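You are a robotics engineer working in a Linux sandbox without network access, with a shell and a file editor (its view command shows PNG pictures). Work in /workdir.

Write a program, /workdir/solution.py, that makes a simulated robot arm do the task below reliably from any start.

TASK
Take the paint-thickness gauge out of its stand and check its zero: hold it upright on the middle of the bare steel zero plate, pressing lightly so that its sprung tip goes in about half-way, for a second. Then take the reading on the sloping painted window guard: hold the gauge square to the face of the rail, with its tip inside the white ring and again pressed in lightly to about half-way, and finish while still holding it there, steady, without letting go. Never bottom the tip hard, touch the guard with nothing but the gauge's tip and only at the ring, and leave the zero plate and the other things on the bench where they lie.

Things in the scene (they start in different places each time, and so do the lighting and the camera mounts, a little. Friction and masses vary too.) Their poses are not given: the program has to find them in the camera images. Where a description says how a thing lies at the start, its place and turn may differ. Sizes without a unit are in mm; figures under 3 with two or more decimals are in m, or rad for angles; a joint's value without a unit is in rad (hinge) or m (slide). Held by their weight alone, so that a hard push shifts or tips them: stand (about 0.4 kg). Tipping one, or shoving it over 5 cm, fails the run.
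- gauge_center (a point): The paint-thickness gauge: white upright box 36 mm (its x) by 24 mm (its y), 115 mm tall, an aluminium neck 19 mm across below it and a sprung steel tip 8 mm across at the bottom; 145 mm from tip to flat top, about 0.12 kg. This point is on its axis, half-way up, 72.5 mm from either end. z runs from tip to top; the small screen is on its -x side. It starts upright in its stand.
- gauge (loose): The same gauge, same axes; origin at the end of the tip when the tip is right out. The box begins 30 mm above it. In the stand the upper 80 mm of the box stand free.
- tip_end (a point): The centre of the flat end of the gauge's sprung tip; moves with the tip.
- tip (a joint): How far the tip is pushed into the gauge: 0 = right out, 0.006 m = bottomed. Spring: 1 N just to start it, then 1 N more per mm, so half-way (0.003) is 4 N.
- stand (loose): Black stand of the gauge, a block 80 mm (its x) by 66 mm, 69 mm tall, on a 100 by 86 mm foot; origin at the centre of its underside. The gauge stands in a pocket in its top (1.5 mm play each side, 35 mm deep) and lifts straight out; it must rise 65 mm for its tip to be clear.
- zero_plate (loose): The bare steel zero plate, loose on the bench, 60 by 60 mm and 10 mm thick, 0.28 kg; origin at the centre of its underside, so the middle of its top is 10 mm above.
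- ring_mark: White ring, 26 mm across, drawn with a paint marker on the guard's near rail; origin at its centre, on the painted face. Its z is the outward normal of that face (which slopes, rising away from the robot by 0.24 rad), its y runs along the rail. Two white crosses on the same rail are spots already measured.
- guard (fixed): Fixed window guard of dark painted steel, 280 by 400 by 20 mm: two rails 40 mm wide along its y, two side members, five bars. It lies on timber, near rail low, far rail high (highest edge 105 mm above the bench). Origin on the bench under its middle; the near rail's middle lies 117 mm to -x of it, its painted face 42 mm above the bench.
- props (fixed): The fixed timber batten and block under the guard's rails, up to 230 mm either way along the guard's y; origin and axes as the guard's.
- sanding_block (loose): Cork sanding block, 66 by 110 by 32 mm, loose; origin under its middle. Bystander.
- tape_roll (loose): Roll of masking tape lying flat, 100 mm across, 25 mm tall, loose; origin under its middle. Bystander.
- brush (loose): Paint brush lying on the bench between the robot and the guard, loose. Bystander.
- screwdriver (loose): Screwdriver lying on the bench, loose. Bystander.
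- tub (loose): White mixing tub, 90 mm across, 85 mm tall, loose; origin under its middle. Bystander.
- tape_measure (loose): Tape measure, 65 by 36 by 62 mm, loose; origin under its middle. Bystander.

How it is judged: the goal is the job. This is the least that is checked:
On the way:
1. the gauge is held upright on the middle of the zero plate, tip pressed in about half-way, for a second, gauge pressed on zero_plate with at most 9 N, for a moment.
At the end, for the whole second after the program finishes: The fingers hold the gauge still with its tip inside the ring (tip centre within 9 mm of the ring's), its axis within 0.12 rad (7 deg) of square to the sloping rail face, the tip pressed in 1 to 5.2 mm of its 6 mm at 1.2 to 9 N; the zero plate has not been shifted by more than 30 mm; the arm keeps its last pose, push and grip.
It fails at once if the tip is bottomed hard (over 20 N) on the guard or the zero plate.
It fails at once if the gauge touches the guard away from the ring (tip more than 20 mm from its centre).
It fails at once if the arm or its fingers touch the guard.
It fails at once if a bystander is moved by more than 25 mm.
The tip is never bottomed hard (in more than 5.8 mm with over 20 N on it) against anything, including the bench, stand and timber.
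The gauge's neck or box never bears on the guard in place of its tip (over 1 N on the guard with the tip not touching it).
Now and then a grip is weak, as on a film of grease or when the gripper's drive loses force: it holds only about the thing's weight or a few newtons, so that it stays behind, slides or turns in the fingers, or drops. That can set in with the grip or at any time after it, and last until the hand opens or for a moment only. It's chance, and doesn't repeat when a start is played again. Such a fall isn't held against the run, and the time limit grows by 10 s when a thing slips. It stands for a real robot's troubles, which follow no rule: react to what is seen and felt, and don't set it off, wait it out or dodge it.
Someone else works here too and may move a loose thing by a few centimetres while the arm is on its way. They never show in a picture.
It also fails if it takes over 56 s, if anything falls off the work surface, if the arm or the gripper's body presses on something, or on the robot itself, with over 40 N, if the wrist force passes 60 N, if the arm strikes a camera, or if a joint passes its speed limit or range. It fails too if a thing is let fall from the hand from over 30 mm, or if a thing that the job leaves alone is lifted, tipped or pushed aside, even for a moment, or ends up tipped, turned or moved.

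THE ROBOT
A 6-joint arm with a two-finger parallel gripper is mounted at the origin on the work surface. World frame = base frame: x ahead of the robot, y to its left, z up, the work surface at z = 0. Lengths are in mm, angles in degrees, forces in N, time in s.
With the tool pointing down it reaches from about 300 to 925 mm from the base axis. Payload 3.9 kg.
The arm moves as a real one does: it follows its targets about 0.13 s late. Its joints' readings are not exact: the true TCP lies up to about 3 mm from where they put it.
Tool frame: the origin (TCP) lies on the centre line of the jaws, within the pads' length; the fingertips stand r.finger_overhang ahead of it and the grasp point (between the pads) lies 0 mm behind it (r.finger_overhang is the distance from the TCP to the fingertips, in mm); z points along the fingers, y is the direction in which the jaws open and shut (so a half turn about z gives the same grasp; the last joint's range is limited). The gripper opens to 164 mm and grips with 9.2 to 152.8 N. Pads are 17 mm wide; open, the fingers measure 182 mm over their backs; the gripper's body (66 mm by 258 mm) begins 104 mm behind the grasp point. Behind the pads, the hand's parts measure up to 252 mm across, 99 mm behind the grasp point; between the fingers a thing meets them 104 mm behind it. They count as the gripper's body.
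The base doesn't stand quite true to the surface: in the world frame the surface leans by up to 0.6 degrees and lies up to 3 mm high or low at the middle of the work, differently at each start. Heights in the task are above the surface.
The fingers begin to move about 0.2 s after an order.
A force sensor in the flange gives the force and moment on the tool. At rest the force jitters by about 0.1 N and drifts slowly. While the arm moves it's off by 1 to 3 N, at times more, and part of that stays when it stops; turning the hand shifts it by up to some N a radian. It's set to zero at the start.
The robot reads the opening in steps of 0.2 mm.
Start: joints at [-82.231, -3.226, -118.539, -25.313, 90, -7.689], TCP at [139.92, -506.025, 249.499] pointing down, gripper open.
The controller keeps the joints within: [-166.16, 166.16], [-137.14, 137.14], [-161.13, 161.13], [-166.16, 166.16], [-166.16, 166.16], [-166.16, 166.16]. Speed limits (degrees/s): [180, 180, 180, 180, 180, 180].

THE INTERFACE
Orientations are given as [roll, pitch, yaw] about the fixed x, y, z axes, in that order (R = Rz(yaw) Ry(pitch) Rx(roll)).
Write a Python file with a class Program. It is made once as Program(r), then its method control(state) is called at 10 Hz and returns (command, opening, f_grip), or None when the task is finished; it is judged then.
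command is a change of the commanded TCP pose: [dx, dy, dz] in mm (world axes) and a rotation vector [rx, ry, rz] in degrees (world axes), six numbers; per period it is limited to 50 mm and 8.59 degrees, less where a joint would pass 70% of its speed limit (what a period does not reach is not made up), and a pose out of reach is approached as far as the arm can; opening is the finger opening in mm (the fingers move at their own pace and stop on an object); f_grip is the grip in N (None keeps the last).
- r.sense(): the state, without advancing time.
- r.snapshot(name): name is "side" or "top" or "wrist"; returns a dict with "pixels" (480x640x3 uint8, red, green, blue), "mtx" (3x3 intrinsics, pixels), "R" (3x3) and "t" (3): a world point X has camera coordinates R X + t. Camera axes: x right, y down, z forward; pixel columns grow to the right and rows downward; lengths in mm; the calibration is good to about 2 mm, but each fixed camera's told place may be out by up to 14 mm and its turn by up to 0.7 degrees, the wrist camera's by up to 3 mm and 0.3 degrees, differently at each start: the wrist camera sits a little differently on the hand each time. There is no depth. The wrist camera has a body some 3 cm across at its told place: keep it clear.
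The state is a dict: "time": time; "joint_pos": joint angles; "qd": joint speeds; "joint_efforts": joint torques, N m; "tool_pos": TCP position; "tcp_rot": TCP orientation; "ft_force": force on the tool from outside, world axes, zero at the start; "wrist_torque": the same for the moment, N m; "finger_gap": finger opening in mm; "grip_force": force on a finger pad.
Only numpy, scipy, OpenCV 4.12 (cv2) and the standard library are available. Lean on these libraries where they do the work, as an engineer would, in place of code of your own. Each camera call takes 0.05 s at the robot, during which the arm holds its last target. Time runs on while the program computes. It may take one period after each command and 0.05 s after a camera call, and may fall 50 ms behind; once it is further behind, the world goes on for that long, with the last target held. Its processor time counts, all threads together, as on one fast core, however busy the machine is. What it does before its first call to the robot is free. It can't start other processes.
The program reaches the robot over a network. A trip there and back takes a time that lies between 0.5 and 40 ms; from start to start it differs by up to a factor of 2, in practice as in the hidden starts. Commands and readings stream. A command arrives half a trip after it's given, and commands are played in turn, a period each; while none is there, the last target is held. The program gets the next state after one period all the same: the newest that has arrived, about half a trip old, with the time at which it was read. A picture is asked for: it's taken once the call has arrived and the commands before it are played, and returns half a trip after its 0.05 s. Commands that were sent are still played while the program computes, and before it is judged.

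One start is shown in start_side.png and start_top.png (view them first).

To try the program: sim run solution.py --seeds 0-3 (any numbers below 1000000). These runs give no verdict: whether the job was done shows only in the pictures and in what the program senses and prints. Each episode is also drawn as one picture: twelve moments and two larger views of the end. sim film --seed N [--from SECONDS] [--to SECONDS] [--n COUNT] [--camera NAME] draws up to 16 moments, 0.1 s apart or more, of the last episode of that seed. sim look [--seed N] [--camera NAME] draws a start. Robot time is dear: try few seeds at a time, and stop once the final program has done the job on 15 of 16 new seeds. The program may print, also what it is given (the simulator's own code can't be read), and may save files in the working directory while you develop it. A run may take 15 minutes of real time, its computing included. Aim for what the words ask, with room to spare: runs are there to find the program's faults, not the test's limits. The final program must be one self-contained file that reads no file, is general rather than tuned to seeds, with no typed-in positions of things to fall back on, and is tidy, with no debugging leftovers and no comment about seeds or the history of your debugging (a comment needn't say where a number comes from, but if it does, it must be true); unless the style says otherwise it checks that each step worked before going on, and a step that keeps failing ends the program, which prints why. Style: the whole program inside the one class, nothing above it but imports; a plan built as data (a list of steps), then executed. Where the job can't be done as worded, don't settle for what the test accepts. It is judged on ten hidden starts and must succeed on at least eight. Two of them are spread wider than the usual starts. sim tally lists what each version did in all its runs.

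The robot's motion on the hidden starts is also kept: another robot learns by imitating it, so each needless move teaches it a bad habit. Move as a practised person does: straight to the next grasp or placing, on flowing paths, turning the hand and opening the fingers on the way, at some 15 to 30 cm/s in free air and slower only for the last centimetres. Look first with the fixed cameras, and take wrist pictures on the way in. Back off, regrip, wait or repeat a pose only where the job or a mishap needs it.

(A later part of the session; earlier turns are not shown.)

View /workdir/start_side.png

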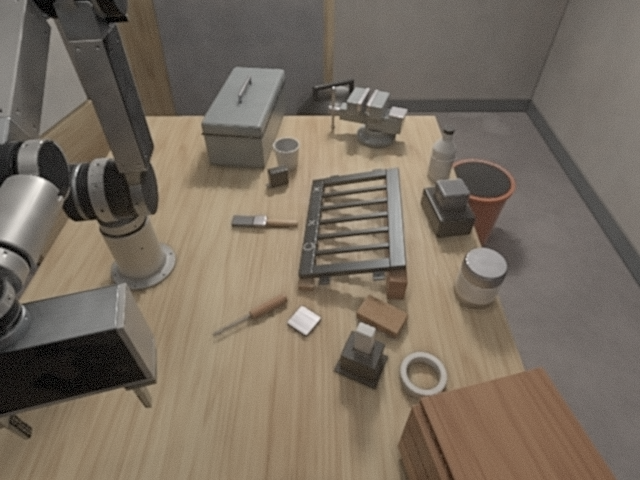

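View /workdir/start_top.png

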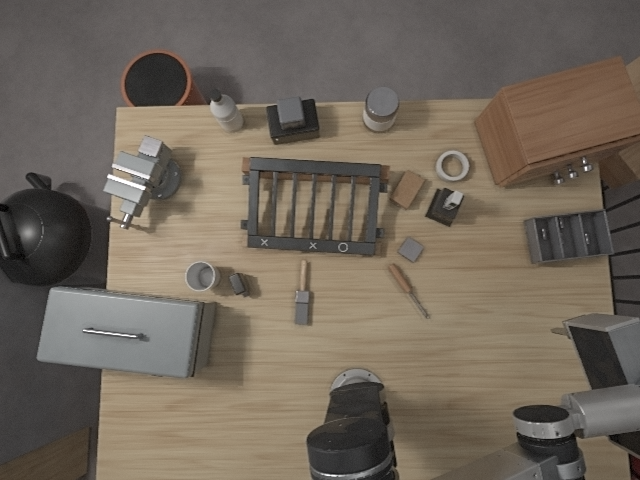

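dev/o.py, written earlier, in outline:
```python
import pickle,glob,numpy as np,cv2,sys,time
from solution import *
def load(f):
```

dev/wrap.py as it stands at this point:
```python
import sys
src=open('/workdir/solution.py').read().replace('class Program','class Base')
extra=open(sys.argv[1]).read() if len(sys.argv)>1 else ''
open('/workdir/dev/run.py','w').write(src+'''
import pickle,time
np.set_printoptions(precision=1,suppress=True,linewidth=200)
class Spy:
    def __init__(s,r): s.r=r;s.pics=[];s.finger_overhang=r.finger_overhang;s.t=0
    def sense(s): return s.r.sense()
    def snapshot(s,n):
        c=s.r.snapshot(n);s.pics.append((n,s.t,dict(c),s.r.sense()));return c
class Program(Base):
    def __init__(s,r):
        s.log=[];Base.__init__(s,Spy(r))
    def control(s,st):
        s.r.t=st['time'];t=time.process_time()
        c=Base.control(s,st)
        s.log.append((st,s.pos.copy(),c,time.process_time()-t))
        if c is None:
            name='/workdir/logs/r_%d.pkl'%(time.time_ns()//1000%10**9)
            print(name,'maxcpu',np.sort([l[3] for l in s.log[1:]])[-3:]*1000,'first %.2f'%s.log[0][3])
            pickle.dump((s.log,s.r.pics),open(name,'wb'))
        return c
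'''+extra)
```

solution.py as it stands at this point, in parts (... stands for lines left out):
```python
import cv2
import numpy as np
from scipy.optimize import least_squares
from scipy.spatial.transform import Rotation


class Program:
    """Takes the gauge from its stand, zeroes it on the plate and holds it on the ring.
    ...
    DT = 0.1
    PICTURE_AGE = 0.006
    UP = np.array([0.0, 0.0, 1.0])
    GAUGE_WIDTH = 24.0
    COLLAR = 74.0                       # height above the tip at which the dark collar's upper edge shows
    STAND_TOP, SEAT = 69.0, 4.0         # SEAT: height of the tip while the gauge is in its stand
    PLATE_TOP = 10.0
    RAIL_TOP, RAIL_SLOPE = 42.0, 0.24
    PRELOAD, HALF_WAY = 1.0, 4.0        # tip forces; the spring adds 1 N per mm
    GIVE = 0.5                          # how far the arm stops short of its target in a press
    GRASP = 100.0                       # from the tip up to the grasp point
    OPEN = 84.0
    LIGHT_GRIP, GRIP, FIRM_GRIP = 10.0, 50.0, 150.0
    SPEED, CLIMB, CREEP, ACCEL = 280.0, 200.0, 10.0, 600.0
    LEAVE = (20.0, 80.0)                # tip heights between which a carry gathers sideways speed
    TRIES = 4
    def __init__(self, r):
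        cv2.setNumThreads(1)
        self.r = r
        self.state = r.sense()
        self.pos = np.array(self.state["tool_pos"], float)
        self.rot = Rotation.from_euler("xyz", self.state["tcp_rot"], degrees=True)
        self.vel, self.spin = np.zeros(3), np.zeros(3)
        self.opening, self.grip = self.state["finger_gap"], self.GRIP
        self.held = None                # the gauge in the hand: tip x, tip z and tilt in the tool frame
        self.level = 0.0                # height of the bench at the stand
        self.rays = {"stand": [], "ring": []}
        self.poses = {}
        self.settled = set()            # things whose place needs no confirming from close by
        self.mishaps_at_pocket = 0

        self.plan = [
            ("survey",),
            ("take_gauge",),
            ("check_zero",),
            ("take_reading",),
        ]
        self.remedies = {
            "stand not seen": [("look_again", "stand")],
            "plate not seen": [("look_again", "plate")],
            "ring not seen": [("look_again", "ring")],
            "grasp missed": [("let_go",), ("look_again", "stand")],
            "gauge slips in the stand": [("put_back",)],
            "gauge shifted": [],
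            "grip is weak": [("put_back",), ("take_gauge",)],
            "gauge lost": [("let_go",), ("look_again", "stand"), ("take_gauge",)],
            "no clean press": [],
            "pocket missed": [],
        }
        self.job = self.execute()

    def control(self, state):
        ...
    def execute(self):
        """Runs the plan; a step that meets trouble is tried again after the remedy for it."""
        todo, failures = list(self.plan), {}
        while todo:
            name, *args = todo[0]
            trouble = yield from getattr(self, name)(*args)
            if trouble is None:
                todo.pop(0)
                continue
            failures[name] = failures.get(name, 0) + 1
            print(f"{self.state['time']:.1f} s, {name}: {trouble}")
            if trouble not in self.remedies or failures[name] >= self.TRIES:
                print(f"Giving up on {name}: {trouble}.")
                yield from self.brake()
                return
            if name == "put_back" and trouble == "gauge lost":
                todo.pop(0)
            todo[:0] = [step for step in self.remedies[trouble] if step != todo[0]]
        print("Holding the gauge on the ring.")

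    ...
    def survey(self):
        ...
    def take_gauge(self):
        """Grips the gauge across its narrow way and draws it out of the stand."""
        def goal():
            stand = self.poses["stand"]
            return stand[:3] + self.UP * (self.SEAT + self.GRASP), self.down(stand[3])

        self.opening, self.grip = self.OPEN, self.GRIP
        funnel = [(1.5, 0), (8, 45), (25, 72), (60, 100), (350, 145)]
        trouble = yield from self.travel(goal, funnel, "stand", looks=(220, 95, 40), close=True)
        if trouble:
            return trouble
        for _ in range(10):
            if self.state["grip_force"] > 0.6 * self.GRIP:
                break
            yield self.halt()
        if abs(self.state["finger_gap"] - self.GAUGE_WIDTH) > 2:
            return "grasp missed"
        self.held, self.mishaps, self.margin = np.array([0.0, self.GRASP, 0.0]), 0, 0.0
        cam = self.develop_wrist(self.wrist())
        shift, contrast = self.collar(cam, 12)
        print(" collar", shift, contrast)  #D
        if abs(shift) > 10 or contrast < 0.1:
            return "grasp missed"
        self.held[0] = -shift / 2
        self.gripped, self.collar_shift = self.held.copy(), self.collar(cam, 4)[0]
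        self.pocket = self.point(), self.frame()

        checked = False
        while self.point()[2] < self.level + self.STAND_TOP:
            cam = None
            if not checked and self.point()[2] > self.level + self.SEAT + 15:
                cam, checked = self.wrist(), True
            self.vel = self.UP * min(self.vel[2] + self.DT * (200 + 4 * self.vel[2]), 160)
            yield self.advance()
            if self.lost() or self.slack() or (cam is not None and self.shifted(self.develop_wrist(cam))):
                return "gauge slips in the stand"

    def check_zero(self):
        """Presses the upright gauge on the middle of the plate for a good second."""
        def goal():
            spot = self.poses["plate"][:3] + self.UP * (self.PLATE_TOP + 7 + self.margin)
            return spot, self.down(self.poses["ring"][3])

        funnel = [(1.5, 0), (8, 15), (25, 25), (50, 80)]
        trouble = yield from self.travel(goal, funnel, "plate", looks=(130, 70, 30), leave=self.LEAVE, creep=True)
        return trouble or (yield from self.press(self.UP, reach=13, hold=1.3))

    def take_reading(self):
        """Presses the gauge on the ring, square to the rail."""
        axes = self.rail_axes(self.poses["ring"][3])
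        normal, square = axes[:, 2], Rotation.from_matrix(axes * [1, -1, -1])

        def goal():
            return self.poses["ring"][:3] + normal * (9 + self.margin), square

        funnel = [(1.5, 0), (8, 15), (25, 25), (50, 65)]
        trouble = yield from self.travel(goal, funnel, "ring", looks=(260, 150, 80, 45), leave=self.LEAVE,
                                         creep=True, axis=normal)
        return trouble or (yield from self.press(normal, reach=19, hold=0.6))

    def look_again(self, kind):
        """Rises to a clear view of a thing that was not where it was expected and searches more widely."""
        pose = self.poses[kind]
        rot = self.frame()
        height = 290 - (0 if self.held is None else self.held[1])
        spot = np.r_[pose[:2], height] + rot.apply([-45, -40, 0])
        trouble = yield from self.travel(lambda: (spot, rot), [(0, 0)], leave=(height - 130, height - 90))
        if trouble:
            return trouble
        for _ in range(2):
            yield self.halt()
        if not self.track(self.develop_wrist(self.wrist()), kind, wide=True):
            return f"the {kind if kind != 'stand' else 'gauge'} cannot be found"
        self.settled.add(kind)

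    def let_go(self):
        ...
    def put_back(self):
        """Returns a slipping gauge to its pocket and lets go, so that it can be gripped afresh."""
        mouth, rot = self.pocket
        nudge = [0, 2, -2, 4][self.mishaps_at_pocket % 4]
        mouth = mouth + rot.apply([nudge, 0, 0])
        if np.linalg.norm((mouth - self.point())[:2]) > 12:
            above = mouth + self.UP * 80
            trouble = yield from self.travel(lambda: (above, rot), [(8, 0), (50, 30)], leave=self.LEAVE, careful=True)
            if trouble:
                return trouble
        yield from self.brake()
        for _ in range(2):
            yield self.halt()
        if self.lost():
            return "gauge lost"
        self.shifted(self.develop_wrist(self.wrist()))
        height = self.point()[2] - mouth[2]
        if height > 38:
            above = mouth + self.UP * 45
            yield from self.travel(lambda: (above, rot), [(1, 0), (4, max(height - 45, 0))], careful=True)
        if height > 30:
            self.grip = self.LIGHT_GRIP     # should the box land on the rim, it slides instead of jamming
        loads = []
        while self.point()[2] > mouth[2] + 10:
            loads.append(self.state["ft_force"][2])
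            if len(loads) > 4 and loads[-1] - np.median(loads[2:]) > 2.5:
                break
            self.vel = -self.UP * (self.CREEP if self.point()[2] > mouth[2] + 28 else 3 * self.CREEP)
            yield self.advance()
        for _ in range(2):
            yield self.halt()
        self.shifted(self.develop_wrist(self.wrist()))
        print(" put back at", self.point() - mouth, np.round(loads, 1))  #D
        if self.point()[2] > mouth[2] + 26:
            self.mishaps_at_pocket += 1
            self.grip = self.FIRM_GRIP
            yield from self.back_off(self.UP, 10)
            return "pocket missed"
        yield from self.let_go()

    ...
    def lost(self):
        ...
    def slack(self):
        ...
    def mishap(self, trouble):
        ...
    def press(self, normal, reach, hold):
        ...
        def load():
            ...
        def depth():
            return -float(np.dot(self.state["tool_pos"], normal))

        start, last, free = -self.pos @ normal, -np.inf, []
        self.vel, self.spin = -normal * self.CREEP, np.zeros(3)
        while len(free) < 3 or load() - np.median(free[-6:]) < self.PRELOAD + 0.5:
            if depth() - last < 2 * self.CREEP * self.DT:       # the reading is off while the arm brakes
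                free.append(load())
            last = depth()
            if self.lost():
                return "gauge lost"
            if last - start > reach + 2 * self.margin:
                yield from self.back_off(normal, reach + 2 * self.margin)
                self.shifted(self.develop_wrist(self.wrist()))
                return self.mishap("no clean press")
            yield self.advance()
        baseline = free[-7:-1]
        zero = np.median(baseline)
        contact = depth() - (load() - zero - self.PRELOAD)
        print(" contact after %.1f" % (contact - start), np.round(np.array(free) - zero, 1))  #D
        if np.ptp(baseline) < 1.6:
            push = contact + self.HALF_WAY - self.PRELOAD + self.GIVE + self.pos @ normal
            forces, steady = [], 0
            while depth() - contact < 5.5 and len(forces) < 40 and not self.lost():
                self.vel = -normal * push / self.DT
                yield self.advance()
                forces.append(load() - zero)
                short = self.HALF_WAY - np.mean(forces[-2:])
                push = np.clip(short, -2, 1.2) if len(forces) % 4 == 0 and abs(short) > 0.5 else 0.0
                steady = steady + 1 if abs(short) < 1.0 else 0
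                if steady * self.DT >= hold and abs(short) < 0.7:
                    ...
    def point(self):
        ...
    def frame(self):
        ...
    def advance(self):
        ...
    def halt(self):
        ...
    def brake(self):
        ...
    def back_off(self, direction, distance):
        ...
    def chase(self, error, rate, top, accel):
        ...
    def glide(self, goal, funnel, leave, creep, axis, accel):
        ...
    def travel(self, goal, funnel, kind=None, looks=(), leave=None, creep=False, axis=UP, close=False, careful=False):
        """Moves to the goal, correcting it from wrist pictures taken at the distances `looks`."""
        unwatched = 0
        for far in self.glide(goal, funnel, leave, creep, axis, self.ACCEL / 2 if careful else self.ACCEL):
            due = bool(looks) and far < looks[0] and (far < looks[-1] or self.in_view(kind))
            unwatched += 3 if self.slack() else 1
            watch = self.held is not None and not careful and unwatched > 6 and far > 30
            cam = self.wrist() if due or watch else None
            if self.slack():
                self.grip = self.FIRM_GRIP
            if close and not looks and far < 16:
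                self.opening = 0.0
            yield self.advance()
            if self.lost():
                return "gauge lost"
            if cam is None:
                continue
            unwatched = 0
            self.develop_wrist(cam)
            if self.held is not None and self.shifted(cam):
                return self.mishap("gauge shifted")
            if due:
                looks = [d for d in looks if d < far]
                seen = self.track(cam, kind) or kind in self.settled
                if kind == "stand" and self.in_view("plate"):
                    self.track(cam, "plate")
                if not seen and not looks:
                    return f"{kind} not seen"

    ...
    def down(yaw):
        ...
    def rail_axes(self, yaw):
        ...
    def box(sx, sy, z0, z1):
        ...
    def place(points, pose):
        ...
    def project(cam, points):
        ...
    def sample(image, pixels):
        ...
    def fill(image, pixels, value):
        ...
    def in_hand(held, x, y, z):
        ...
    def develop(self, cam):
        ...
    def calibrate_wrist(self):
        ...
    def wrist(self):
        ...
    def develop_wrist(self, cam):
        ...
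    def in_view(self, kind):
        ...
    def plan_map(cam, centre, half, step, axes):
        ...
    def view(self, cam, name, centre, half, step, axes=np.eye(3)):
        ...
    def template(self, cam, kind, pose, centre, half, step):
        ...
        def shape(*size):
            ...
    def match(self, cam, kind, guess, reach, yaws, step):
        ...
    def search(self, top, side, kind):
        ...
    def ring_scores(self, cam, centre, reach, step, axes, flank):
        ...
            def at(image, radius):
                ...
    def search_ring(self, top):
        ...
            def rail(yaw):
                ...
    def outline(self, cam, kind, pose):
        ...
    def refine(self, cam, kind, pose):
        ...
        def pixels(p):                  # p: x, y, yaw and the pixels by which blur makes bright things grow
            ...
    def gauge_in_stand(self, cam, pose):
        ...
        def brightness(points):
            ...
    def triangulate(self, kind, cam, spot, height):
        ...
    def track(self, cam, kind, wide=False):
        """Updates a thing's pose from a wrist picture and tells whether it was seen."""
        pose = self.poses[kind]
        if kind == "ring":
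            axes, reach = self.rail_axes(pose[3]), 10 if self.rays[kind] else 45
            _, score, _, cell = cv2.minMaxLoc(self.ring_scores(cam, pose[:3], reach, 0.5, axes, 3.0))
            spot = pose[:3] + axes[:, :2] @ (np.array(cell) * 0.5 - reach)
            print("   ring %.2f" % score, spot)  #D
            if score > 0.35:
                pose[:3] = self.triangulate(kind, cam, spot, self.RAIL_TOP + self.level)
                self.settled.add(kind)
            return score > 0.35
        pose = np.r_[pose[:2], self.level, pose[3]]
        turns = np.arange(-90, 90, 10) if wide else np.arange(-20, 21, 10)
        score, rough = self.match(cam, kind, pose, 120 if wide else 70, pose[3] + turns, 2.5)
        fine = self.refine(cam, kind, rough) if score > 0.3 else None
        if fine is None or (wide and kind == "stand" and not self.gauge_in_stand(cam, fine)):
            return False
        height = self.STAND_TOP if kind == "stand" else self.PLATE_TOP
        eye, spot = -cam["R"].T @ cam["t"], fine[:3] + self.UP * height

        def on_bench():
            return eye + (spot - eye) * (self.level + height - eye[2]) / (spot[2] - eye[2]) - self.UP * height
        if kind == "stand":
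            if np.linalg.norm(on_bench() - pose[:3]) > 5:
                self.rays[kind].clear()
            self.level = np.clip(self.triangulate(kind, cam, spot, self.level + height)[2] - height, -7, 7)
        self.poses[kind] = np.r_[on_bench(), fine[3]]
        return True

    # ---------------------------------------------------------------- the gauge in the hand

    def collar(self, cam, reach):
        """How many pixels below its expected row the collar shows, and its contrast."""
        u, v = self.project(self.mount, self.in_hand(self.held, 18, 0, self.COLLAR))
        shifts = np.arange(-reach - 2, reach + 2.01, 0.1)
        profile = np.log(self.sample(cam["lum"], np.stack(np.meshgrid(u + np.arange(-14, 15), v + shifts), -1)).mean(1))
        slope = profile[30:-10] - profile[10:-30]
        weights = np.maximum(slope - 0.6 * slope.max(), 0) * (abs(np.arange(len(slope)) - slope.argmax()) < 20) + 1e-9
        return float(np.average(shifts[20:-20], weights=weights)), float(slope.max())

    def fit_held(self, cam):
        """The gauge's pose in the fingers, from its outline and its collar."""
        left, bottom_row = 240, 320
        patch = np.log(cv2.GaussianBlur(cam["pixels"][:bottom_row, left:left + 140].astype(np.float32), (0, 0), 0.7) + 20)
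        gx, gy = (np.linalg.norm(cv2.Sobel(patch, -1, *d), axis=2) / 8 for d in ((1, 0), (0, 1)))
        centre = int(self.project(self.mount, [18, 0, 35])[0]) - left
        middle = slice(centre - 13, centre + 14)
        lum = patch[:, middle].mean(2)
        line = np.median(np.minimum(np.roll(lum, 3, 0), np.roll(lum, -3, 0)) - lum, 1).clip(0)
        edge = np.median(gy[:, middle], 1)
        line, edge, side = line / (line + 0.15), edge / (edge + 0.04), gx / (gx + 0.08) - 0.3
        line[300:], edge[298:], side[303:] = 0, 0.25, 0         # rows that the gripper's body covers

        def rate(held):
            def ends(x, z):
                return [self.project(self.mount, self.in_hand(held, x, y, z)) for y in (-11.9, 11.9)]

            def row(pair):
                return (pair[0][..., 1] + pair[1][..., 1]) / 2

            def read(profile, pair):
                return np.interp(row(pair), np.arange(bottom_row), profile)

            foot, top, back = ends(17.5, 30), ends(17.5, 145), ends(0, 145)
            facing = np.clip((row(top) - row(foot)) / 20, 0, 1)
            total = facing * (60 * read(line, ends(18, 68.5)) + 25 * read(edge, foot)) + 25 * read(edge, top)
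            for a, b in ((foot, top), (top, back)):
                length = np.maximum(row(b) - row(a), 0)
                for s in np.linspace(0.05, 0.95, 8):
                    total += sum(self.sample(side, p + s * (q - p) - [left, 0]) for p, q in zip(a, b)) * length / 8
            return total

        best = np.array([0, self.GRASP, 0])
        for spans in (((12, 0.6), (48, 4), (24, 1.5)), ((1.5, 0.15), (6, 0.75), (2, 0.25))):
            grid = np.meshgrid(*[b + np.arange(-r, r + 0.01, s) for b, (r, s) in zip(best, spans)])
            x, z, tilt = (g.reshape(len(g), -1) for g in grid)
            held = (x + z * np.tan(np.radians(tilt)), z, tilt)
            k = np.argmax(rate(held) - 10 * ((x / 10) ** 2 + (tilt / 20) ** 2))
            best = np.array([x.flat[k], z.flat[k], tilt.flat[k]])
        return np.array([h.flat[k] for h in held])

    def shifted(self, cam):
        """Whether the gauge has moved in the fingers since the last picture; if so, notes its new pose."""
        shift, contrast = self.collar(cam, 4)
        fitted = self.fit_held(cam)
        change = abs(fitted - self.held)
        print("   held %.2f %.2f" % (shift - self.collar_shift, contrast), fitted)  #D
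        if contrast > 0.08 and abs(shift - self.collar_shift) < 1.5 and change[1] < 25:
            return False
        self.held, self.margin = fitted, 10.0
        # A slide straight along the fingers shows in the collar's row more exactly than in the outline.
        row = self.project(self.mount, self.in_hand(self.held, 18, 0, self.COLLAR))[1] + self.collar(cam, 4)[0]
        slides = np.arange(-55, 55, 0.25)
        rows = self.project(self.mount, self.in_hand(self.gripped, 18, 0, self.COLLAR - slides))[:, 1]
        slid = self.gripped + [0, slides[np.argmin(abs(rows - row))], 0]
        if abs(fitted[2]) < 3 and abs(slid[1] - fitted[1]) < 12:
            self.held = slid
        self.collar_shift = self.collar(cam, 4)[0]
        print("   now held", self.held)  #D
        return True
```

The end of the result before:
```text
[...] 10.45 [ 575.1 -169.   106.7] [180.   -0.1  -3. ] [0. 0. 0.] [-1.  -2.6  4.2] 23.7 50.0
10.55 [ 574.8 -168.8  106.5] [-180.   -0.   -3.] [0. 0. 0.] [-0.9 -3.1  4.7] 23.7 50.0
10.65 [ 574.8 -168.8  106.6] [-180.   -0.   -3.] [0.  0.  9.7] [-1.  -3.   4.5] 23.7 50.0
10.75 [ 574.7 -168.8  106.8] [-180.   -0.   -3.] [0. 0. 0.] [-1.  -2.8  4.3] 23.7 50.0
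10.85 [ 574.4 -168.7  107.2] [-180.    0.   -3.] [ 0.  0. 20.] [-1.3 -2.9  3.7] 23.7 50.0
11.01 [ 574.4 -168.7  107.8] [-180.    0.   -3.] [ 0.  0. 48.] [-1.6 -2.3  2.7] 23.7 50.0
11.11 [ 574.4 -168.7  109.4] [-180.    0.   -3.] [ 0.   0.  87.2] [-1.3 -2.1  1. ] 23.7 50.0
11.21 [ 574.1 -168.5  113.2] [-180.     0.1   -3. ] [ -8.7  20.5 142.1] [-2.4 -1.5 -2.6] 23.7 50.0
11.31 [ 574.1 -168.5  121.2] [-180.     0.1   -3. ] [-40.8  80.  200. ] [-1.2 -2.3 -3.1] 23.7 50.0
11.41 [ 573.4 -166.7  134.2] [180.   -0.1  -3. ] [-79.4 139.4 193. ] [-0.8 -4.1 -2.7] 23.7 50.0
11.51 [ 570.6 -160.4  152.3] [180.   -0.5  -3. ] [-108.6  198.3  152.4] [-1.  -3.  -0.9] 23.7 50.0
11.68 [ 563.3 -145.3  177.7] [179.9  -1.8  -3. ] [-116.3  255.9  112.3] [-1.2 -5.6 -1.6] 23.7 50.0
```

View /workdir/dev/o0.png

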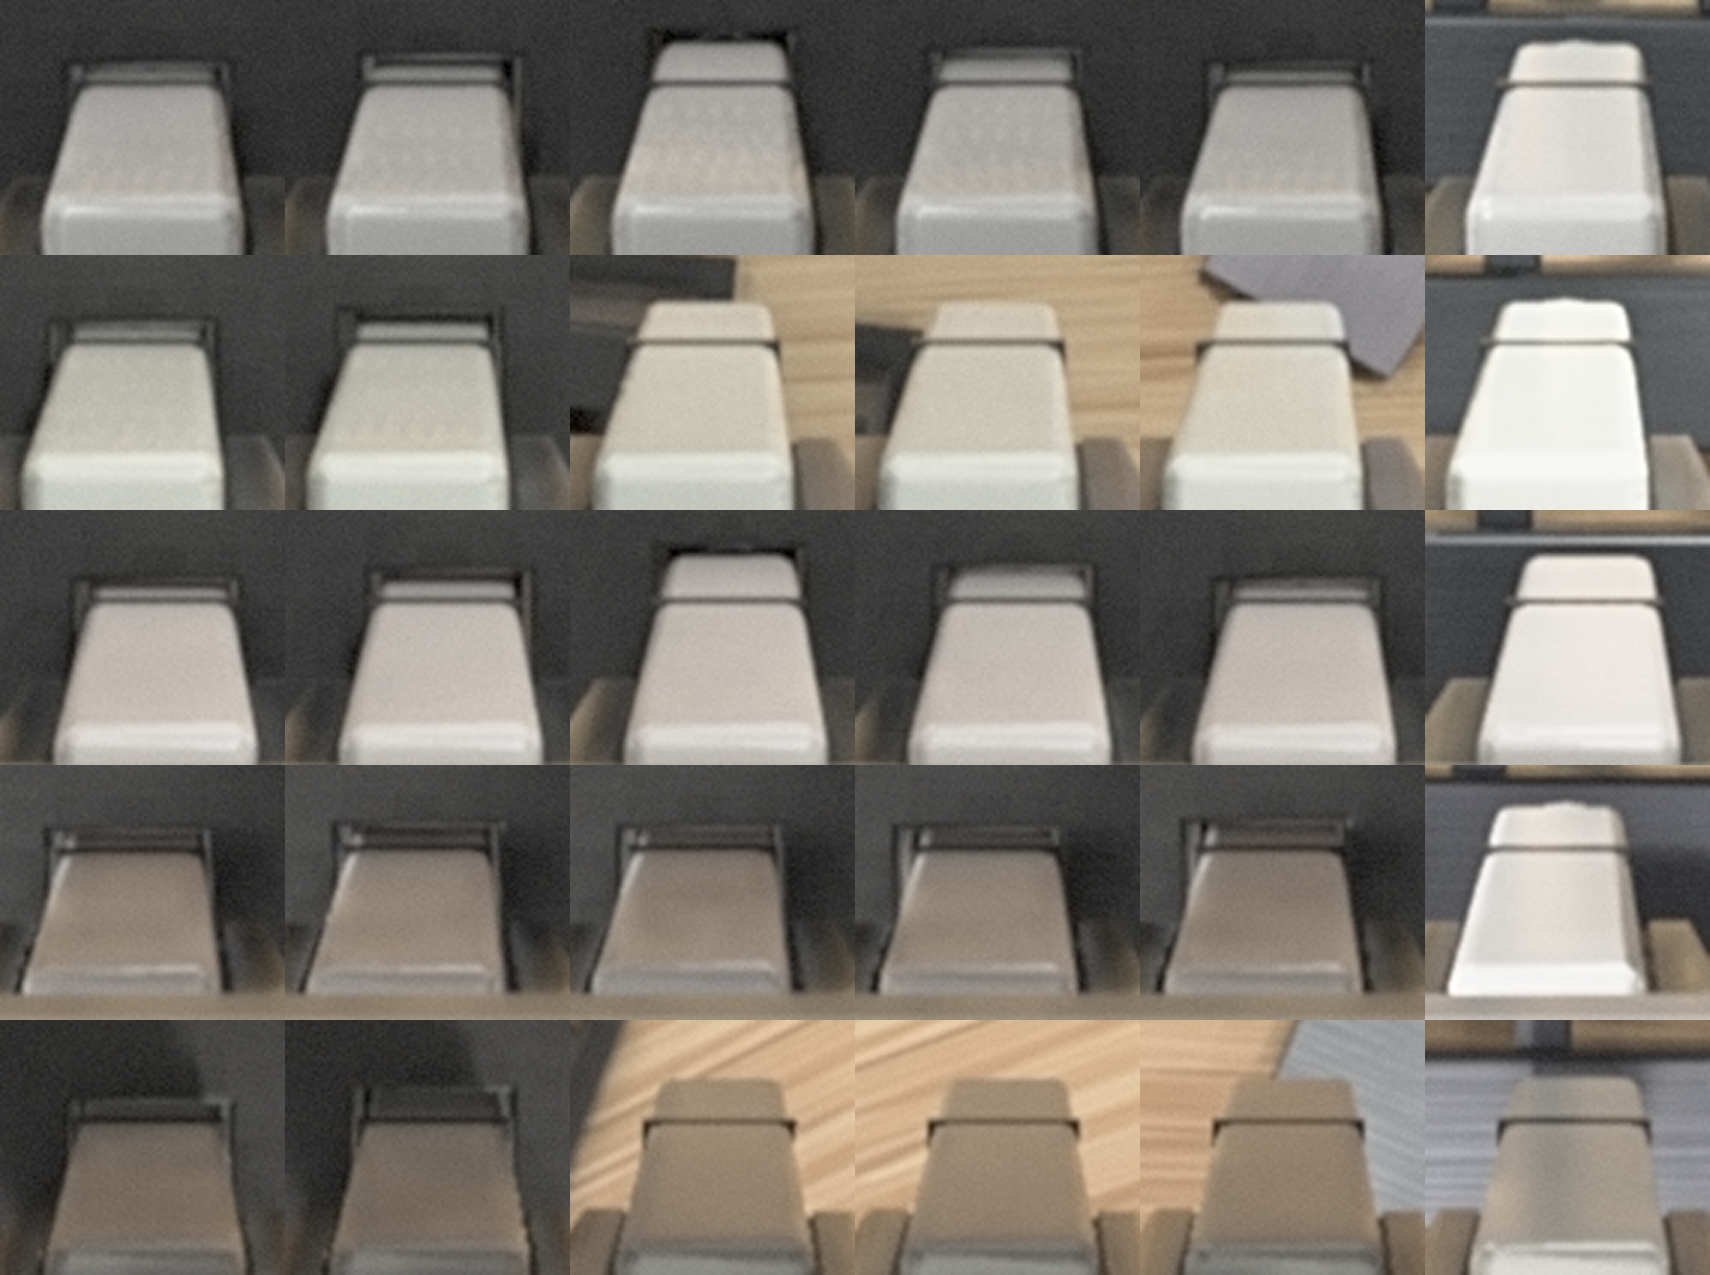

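```bash
cd /workdir; python3 - <<'E'
s=open('solution.py').read()
def rep(a,b,n=1):
    global s
    assert s.count(a)>=1,a
    s=s.replace(a,b)
def between(a,b,new):
    global s
    i=s.index(a);j=s.index(b,i) if b else len(s);s=s[:i]+new+s[j:]
between('''        cam = self.develop_wrist(self.wrist())
        shift''','''        self.pocket =''','''        self.gripped_row, contrast = self.collar(self.develop_wrist(self.wrist()), self.collar_model(self.held), 9)
        print(" collar", self.gripped_row - self.collar_model(self.held), contrast)  #D
        if contrast < 0.08:
            return "grasp missed"
        self.collar_row = self.gripped_row
''')
rep("self.SEAT + 15:","self.SEAT + 25:")
between("    def collar(","    def fit_held",'''    def collar_model(self, held):
        """The picture row of the collar for a given pose of the gauge in the fingers."""
        return self.project(self.mount, self.in_hand(held, 18, 0, self.COLLAR))[..., 1]

    def collar(self, cam, near, reach):
        """The row at which the dark collar gives way to the gauge's light face, and the contrast there."""
        columns = self.project(self.mount, [18, 0, 30])[0] + np.arange(-14, 15)
        rows = near + np.arange(-reach - 2, reach + 2.01, 0.1)
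        profile = np.log(self.sample(cam["lum"], np.stack(np.meshgrid(columns, rows), -1)).mean(1) + 0.01)
        rows, slope = rows[10:-10], profile[20:] - profile[:-20]
        last = rows[slope >= slope.max() - 0.55 * abs(slope.max())][-1]     # edges in the pocket lie beyond it
        slope = np.where(abs(rows - last + 1) < 2.5, slope, 0)
        return float(np.average(rows, weights=np.maximum(slope - 0.6 * slope.max(), 1e-9))), float(slope.max())

''')
between("    def shifted(",None,'''    def shifted(self, cam):
        """Whether the gauge has moved in the fingers; if so, notes its new pose."""
        row, contrast = self.collar(cam, self.collar_row, 4)
        fitted = self.fit_held(cam)
        print("   held %.2f %.2f" % (row - self.collar_row, contrast), fitted)  #D
        if contrast > 0.08 and abs(row - self.collar_row) < 1.8 and abs(fitted[1] - self.held[1]) < 25:
            return False
        self.held, self.margin = fitted, 8.0
        self.collar_row, _ = self.collar(cam, self.collar_model(fitted), 4)
        # A slide straight along the fingers shows more exactly in the collar's row than in the outline.
        lengths = self.GRASP + np.arange(-55, 55, 0.25)
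        moves = self.collar_model((0, lengths, 0)) - self.collar_model((0, self.GRASP, 0))
        length = lengths[np.argmin(abs(self.gripped_row + moves - self.collar_row))]
        if abs(fitted[2]) < 3 and abs(length - fitted[1]) < 12:
            self.held = np.array([0, length, 0])
        print("   now held", self.held)  #D
        return True
''')
rep("self.PLATE_TOP + 7 + self.margin","self.PLATE_TOP + 8 + self.margin")
rep("reach=13, hold=1.3","reach=14, hold=1.3")
rep("(9 + self.margin)","(12 + self.margin)")
rep("reach=19","reach=22")
rep("(50, 65)]","(50, 62)]")
rep("looks=(260, 150, 80, 45)","looks=(260, 150, 80, 42)")
rep("push = np.clip(short, -2, 1.2) if len(forces) % 4 == 0 and abs(short) > 0.5 else 0.0","push = 0.8 * np.clip(short, -2, 2) if len(forces) % 6 == 5 and abs(short) > 0.7 else 0.0")
rep("abs(short) < 1.0 else 0","abs(short) < 1.2 else 0")
rep("hold and abs(short) < 0.7:","hold and abs(short) < 0.9:")
rep('''        if height > 30:
            self.grip = self.LIGHT_GRIP     # should the box land on the rim, it slides instead of jamming
''','''        self.grip = self.LIGHT_GRIP         # should the box land on the rim, it slides instead of jamming
''')
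rep("above = mouth + self.UP * 80","above = mouth + self.UP * 90")
rep("self.held is not None and not careful and unwatched","self.held is not None and unwatched")
rep("if self.held is not None and self.shifted(cam):","if self.held is not None and self.shifted(cam) and not careful:")
rep("        self.mishaps_at_pocket = 0\n","        self.failures = Counter()\n")
rep("            self.mishaps_at_pocket += 1\n","")
rep("[0, 2, -2, 4][self.mishaps_at_pocket % 4]",'(0, 2, -2, 4)[self.failures["put_back"]]')
rep("todo, failures = list(self.plan), {}","todo = list(self.plan)")
rep("failures[name] = failures.get(name, 0) + 1","self.failures[name] += 1")
rep("or failures[name]","or self.failures[name]")
rep("import cv2\n","from collections import Counter\n\nimport cv2\n")
rep("        rot = self.frame()\n        height = 290",'        rot = self.down(pose[3]) if kind == "stand" else self.frame()\n        height = 290')
rep('''        turns = np.arange(-90, 90, 10) if wide else np.arange(-20, 21, 10)
        score, rough = self.match(cam, kind, pose, 120 if wide else 70, pose[3] + turns, 2.5)
''','''        yaws = pose[3] + np.arange(-20, 21, 10)
        if wide:
            yaws = np.arange(-90, 90, 10)
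        elif kind == "stand" and not self.rays[kind]:       # from afar it looks much the same a quarter turn on
            yaws = np.r_[yaws, yaws[1:-1] - np.copysign(90, pose[3])]
        score, rough = self.match(cam, kind, pose, 120 if wide else 70, yaws, 2.5)
''')
open('solution.py','w').write(s)
E
cat > dev/e2.py <<'E'
import sys;sys.path.insert(0,'dev')
from o import *
for f in sorted(glob.glob('old/r_*'))+sorted(glob.glob('logs/r_*')):
    P,log,pics=load(f);P.held=np.array([0,100.,0]);pp=[cam(P,p) for p in pics[3:] if 23<p[3]['finger_gap']<25]
    if not pp: continue
    r,c=P.collar(pp[0],P.collar_model(P.held),9)
    o=np.array([P.collar(q,r,4) for q in pp[1:]]);print(f[-9:-4],'%.1f %.2f'%(r-P.collar_model(P.held),c),o[:,0]-r,o[:,1].min().round(2))
E
python3 dev/e2.py
```

```text
59175 0.3 0.37 [0.2 0.3 0.2 0.2 0.2 0.2 0.2] 0.23
41045 -0.8 0.45 [0.5 0.4 0.8 0.8 0.5 0.7 0.7 0.7] 0.2
69646 0.3 0.42 [0.6 0.9 1.  0.8 0.6 0.7 0.7 0.7] 0.24
18245 -0.2 0.39 [0.4 0.6 0.6 0.6 0.6 0.5 0.5 0.5] 0.17
18694 -2.1 0.47 [0.4 0.5 0.5 0.5 0.4 0.4 0.4 0.3] 0.24
16904 -1.8 0.45 [0.4 0.7 0.7 0.6 0.5 0.6 0.6 0.6] 0.21
07147 1.1 0.54 [0.3 0.5 0.5 0.5 0.4 0.4 0.4 0.5] 0.22
74600 3.1 0.46 [0.  0.5 0.7 0.6 0.4 0.6 0.4 0.5 0.4] 0.24
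42918 0.2 0.42 [0.4 0.8 0.9 0.8 0.6 0.6 0.6 0.8] 0.19
89628 0.4 0.34 [-2.2 -4.9 -4.9  0.7  0.7  0.9  1.1  1.   1.1  1.   1.   1.   1.   1. ] 0.12
17541 4.7 0.41 [0.1 0.3 0.4 0.4 0.2 0.2 0.2] 0.28
99631 0.7 0.40 [0.2 0.4 0.6 0.5 0.5 0.5 0.5 0.4] 0.21
79776 2.3 0.30 [0.2 0.3 0.3 0.3 0.2 0.2 0.2 0.2] 0.2
20770 3.0 0.36 [0.  0.3 0.5 0.4 0.5 0.5 0.3 0.4 0.5 0.5 0.5 0.5 0.3 0.3 0.4 0.2 0.3] 0.2
57714 -0.9 0.46 [0.2 0.4 0.6 0.6 0.8 0.5 0.5 0.5] 0.24
29213 -0.6 0.29 [ 0.   0.6  0.8  0.8  0.9  0.5  0.5  0.4  0.1  0.  -1.1 -0.4 -0.3  0.1  0.2  0.2  0.1  0.3  0.   0.1  0.1  0.   0.1] 0.16
17743 1.4 0.44 [0.3 0.3 0.7 0.6 0.7 0.6 0.6 0.5] 0.22
91917 -0.7 0.38 [0.3 0.6 0.6 0.7 0.5 0.6 0.6 0.6] 0.18
54309 -1.7 0.45 [0.2 0.3 0.4 0.4 0.3 0.2 0.2 0.4] 0.21
46867 -1.5 0.39 [-0.1  0.6  0.6  0.6  0.6  0.6  0.7  0.6  0.8  0.6  0.6  0.6] 0.25
51230 0.9 0.38 [0.  0.2 0.1 0.2 0.2 0.4 0.4 0.4 0.4 0.4 0.4 0.4 0.4 0.3 0.3 0.3] 0.28
42133 0.5 0.42 [0.  0.7 0.7 0.8 0.7 0.8 0.7 0.6 0.7 0.6] 0.2
73909 3.1 0.52 [-0.1  0.5  0.5  0.5  0.6  0.5  0.4  0.4  0.3  0.3  0.3  0.4] 0.22
76938 2.1 0.33 [0.1 0.3 0.3 0.3 0.3 0.4 0.3 0.3 0.3 0.3 0.3 0.3 0.2] 0.19
73897 3.9 0.52 [0.2 0.7 0.7 0.7 0.6 0.5 0.6 0.6 0.4 0.5 0.5 0.5 0.6 0.4] 0.2
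91181 1.1 0.35 [0.1 0.5 0.6 0.5 0.4 0.4 0.4 0.4 0.2 0.3 0.3 0.3 0.3] 0.17
83824 -0.0 0.39 [0.1 0.4 0.4 0.4 0.4 0.4 0.4 0.4 0.3 0.4 0.4] 0.25
22681 0.0 0.33 [-0.   0.3  0.2  0.3  0.3  0.3  0.3  0.3  0.2  0.2  0.2  0.3] 0.21
37108 -1.6 0.35 [0.1 0.2 0.1 0.2 0.3 0.5 0.6 0.6 0.7 0.6 0.7 0.6 0.6 0.6] 0.27
37339 -1.0 0.49 [-0.9 -0.9 -0.7 -0.6 -0.1  0.   0.1 -0.   0.1  0.1 -0.1 -0.2 -0.2 -0.2 -0.2] 0.22
09656 -0.4 0.35 [0.1 0.4 0.4 0.4 0.4 0.4 0.4 0.4 0.3 0.3 0.3 0.4] 0.21
```

```bash
cd /workdir; sed -i 's/ and abs(fitted\[1\] - self.held\[1\]) < 25:/ and fitted[1] < self.held[1] + 25:/' solution.py; grep -h "  held" out2.txt | tr -d '[]' | awk '{print $5}' | sort -n | sed -n '1,3p' ; grep -h "  held" out2.txt | tr -d '[]' | awk '{print $5}' | sort -n | tail -3;  mv logs/* old/; python3 dev/wrap.py dev/inj.py; F='drawn\|printed\|np.float\|  stand 0\|  plate 0'; echo weak 1.0 24.02 3 > dev/mode;  sim run dev/run.py --seeds 28 | grep -v "$F" | cut -c1-150; echo move 1.9 1.5 > dev/mode;  sim run dev/run.py --seeds 15 | grep -v "$F\|held" | cut -c1-150
```

```text
95.
95.
95.2
109.5
110.
110.
seed 28: ran (18.32 s, 0.23 s of it while the program computed)
  peaks (forces smoothed over 0.04 s; joint_speed as a share of its limit): {'wrist_N': 4.06, 'joint_speed': 0.42}
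    ring 0.70 [557.5 352.5  42.  -10. ]
       fit stand 0.80 107 [ 626.6 -252.4  -47.9   -0.3]
       fit plate 1.00 70 [ 567.  -389.1   -3.2   -1.1]
       fit stand 0.97 136 [ 625.  -251.6  -47.8   -0.5]
       fit plate 1.00 74 [ 566.7 -387.4   -3.3   -0.7]
       fit stand 0.79 85 [ 625.8 -251.9  -47.8    0.7]
       fit plate 1.00 83 [ 567.2 -387.    -3.5   -0.7]
     collar 2.840908757990377 0.3481953740119934
       held 0.10 0.36 [ 0.6 97.   1.2]
       held 0.28 0.30 [ 0.5 98.5  1.5]
       fit plate 1.00 71 [ 568.7 -385.7   -3.3   -0.7]
       held 4.40 0.01 [  1.2 132.    2.8]
       now held [  0.  129.5   0. ]
    5.7 s, check_zero: gauge shifted
       held -1.10 0.24 [  1.2 139.2   3.2]
       fit plate 1.00 44 [ 569.2 -386.    -3.2   -0.4]
       held -1.09 0.25 [  1.2 137.2   3. ]
       fit plate 1.00 41 [ 569.1 -386.2   -3.1   -0.3]
     contact after 15.3 [-0.1  0.2  0.5 -0.1  0.1  0.1  0.4 -0.1 -0.1 -0.3  0.1 -0.1 -0.1  0.1  0.2 -0.1  1.4]
     force [2.9 3.4 3.5 3.1 3.4 3.7 3.9 4.2 4.  4.3 4.1 4.3 4. ] depth 3.5
       held -1.14 0.27 [  1.8 132.    2.8]
       held -1.08 0.24 [  1.8 132.    2.8]
       held -1.09 0.29 [  1.  140.    3.2]
       held -1.00 0.26 [  1.  140.    3.2]
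       held -1.04 0.26 [  2.1 128.2   2.5]
       ring 0.81 [569.3 335.7  45.6]
       held -1.07 0.25 [  2.5 124.8   2.2]
       ring 0.81 [569.  336.3  44.3]
       held -1.08 0.27 [  2.5 126.2   2.5]
       ring 0.80 [568.1 335.5  44.1]
       held -1.07 0.27 [  2.8 126.8   2.8]
       ring 0.65 [567.8 336.1  45.9]
     contact after 18.7 [-0.5 -0.3  0.1 -0.1 -0.1 -0.  -0.4 -0.3 -0.3  0.5  0.  -0.1 -0.   0.   0.5  0.  -0.2 -0.8 -0.9]
     force [2.4 3.1 3.7 3.7 4.  3.8 4.  3.6] depth 2.9
       held -1.12 0.25 [  2.6 125.5   2.5]
    Holding the gauge on the ring.
    /workdir/logs/r_138533313.pkl maxcpu [59.9 60.3 63.6] first 0.24
1 run
seed 15: ran (16.23 s, 0.16 s of it while the program computed)
  peaks (forces smoothed over 0.04 s; joint_speed as a share of its limit): {'wrist_N': 3.79, 'joint_speed': 0.22}
    ring 0.69 [537.5 252.5  42.  -10. ]
       fit stand 0.51 62 [ 461.7 -239.6    3.3    0.7]
       fit plate 0.73 51 [ 484.4 -359.3   69.    -1.3]
       fit stand 0.72 79 [ 462.4 -242.9    4.2    1. ]
       fit plate 0.75 53 [ 485.3 -363.4   68.6   -0.4]
       fit stand 0.66 69 [ 461.  -243.1    3.8   -0.6]
       fit plate 1.00 80 [ 482.9 -362.    68.1    0. ]
     collar -1.117390195569925 0.3101760745048523
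       fit plate 1.00 72 [ 482.3 -363.2   67.9   -0.4]
       fit plate 1.00 60 [ 483.7 -364.2   68.1   -0.4]
       fit plate 1.00 50 [ 484.2 -364.2   68.1    0.5]
     contact after 7.5 [ 0.1 -0.1  0.1  0.1 -0.1  0.2 -0.3 -0.1  1.3]
     force [2.6 3.2 3.3 3.1 3.1 3.4 4.  4.2 3.9 4.  3.9 3.9 3.7 4. ] depth 3.5
       ring 0.72 [538.8 251.3  42.4]
       ring 0.43 [538.3 251.6  42.7]
       ring 0.58 [537.5 250.9  41.7]
       ring 0.64 [537.3 249.3  43.8]
     contact after 9.7 [ 0.4  0.1 -0.3  0.   0.1 -0.1  0.1 -0.3 -0.2  0.1  0.9]
     force [2.9 3.7 3.7 3.9 3.8 3.9] depth 2.8
    Holding the gauge on the ring.
    /workdir/logs/r_166001668.pkl maxcpu [61.1 65.6 69.3] first 0.25
1 run
```

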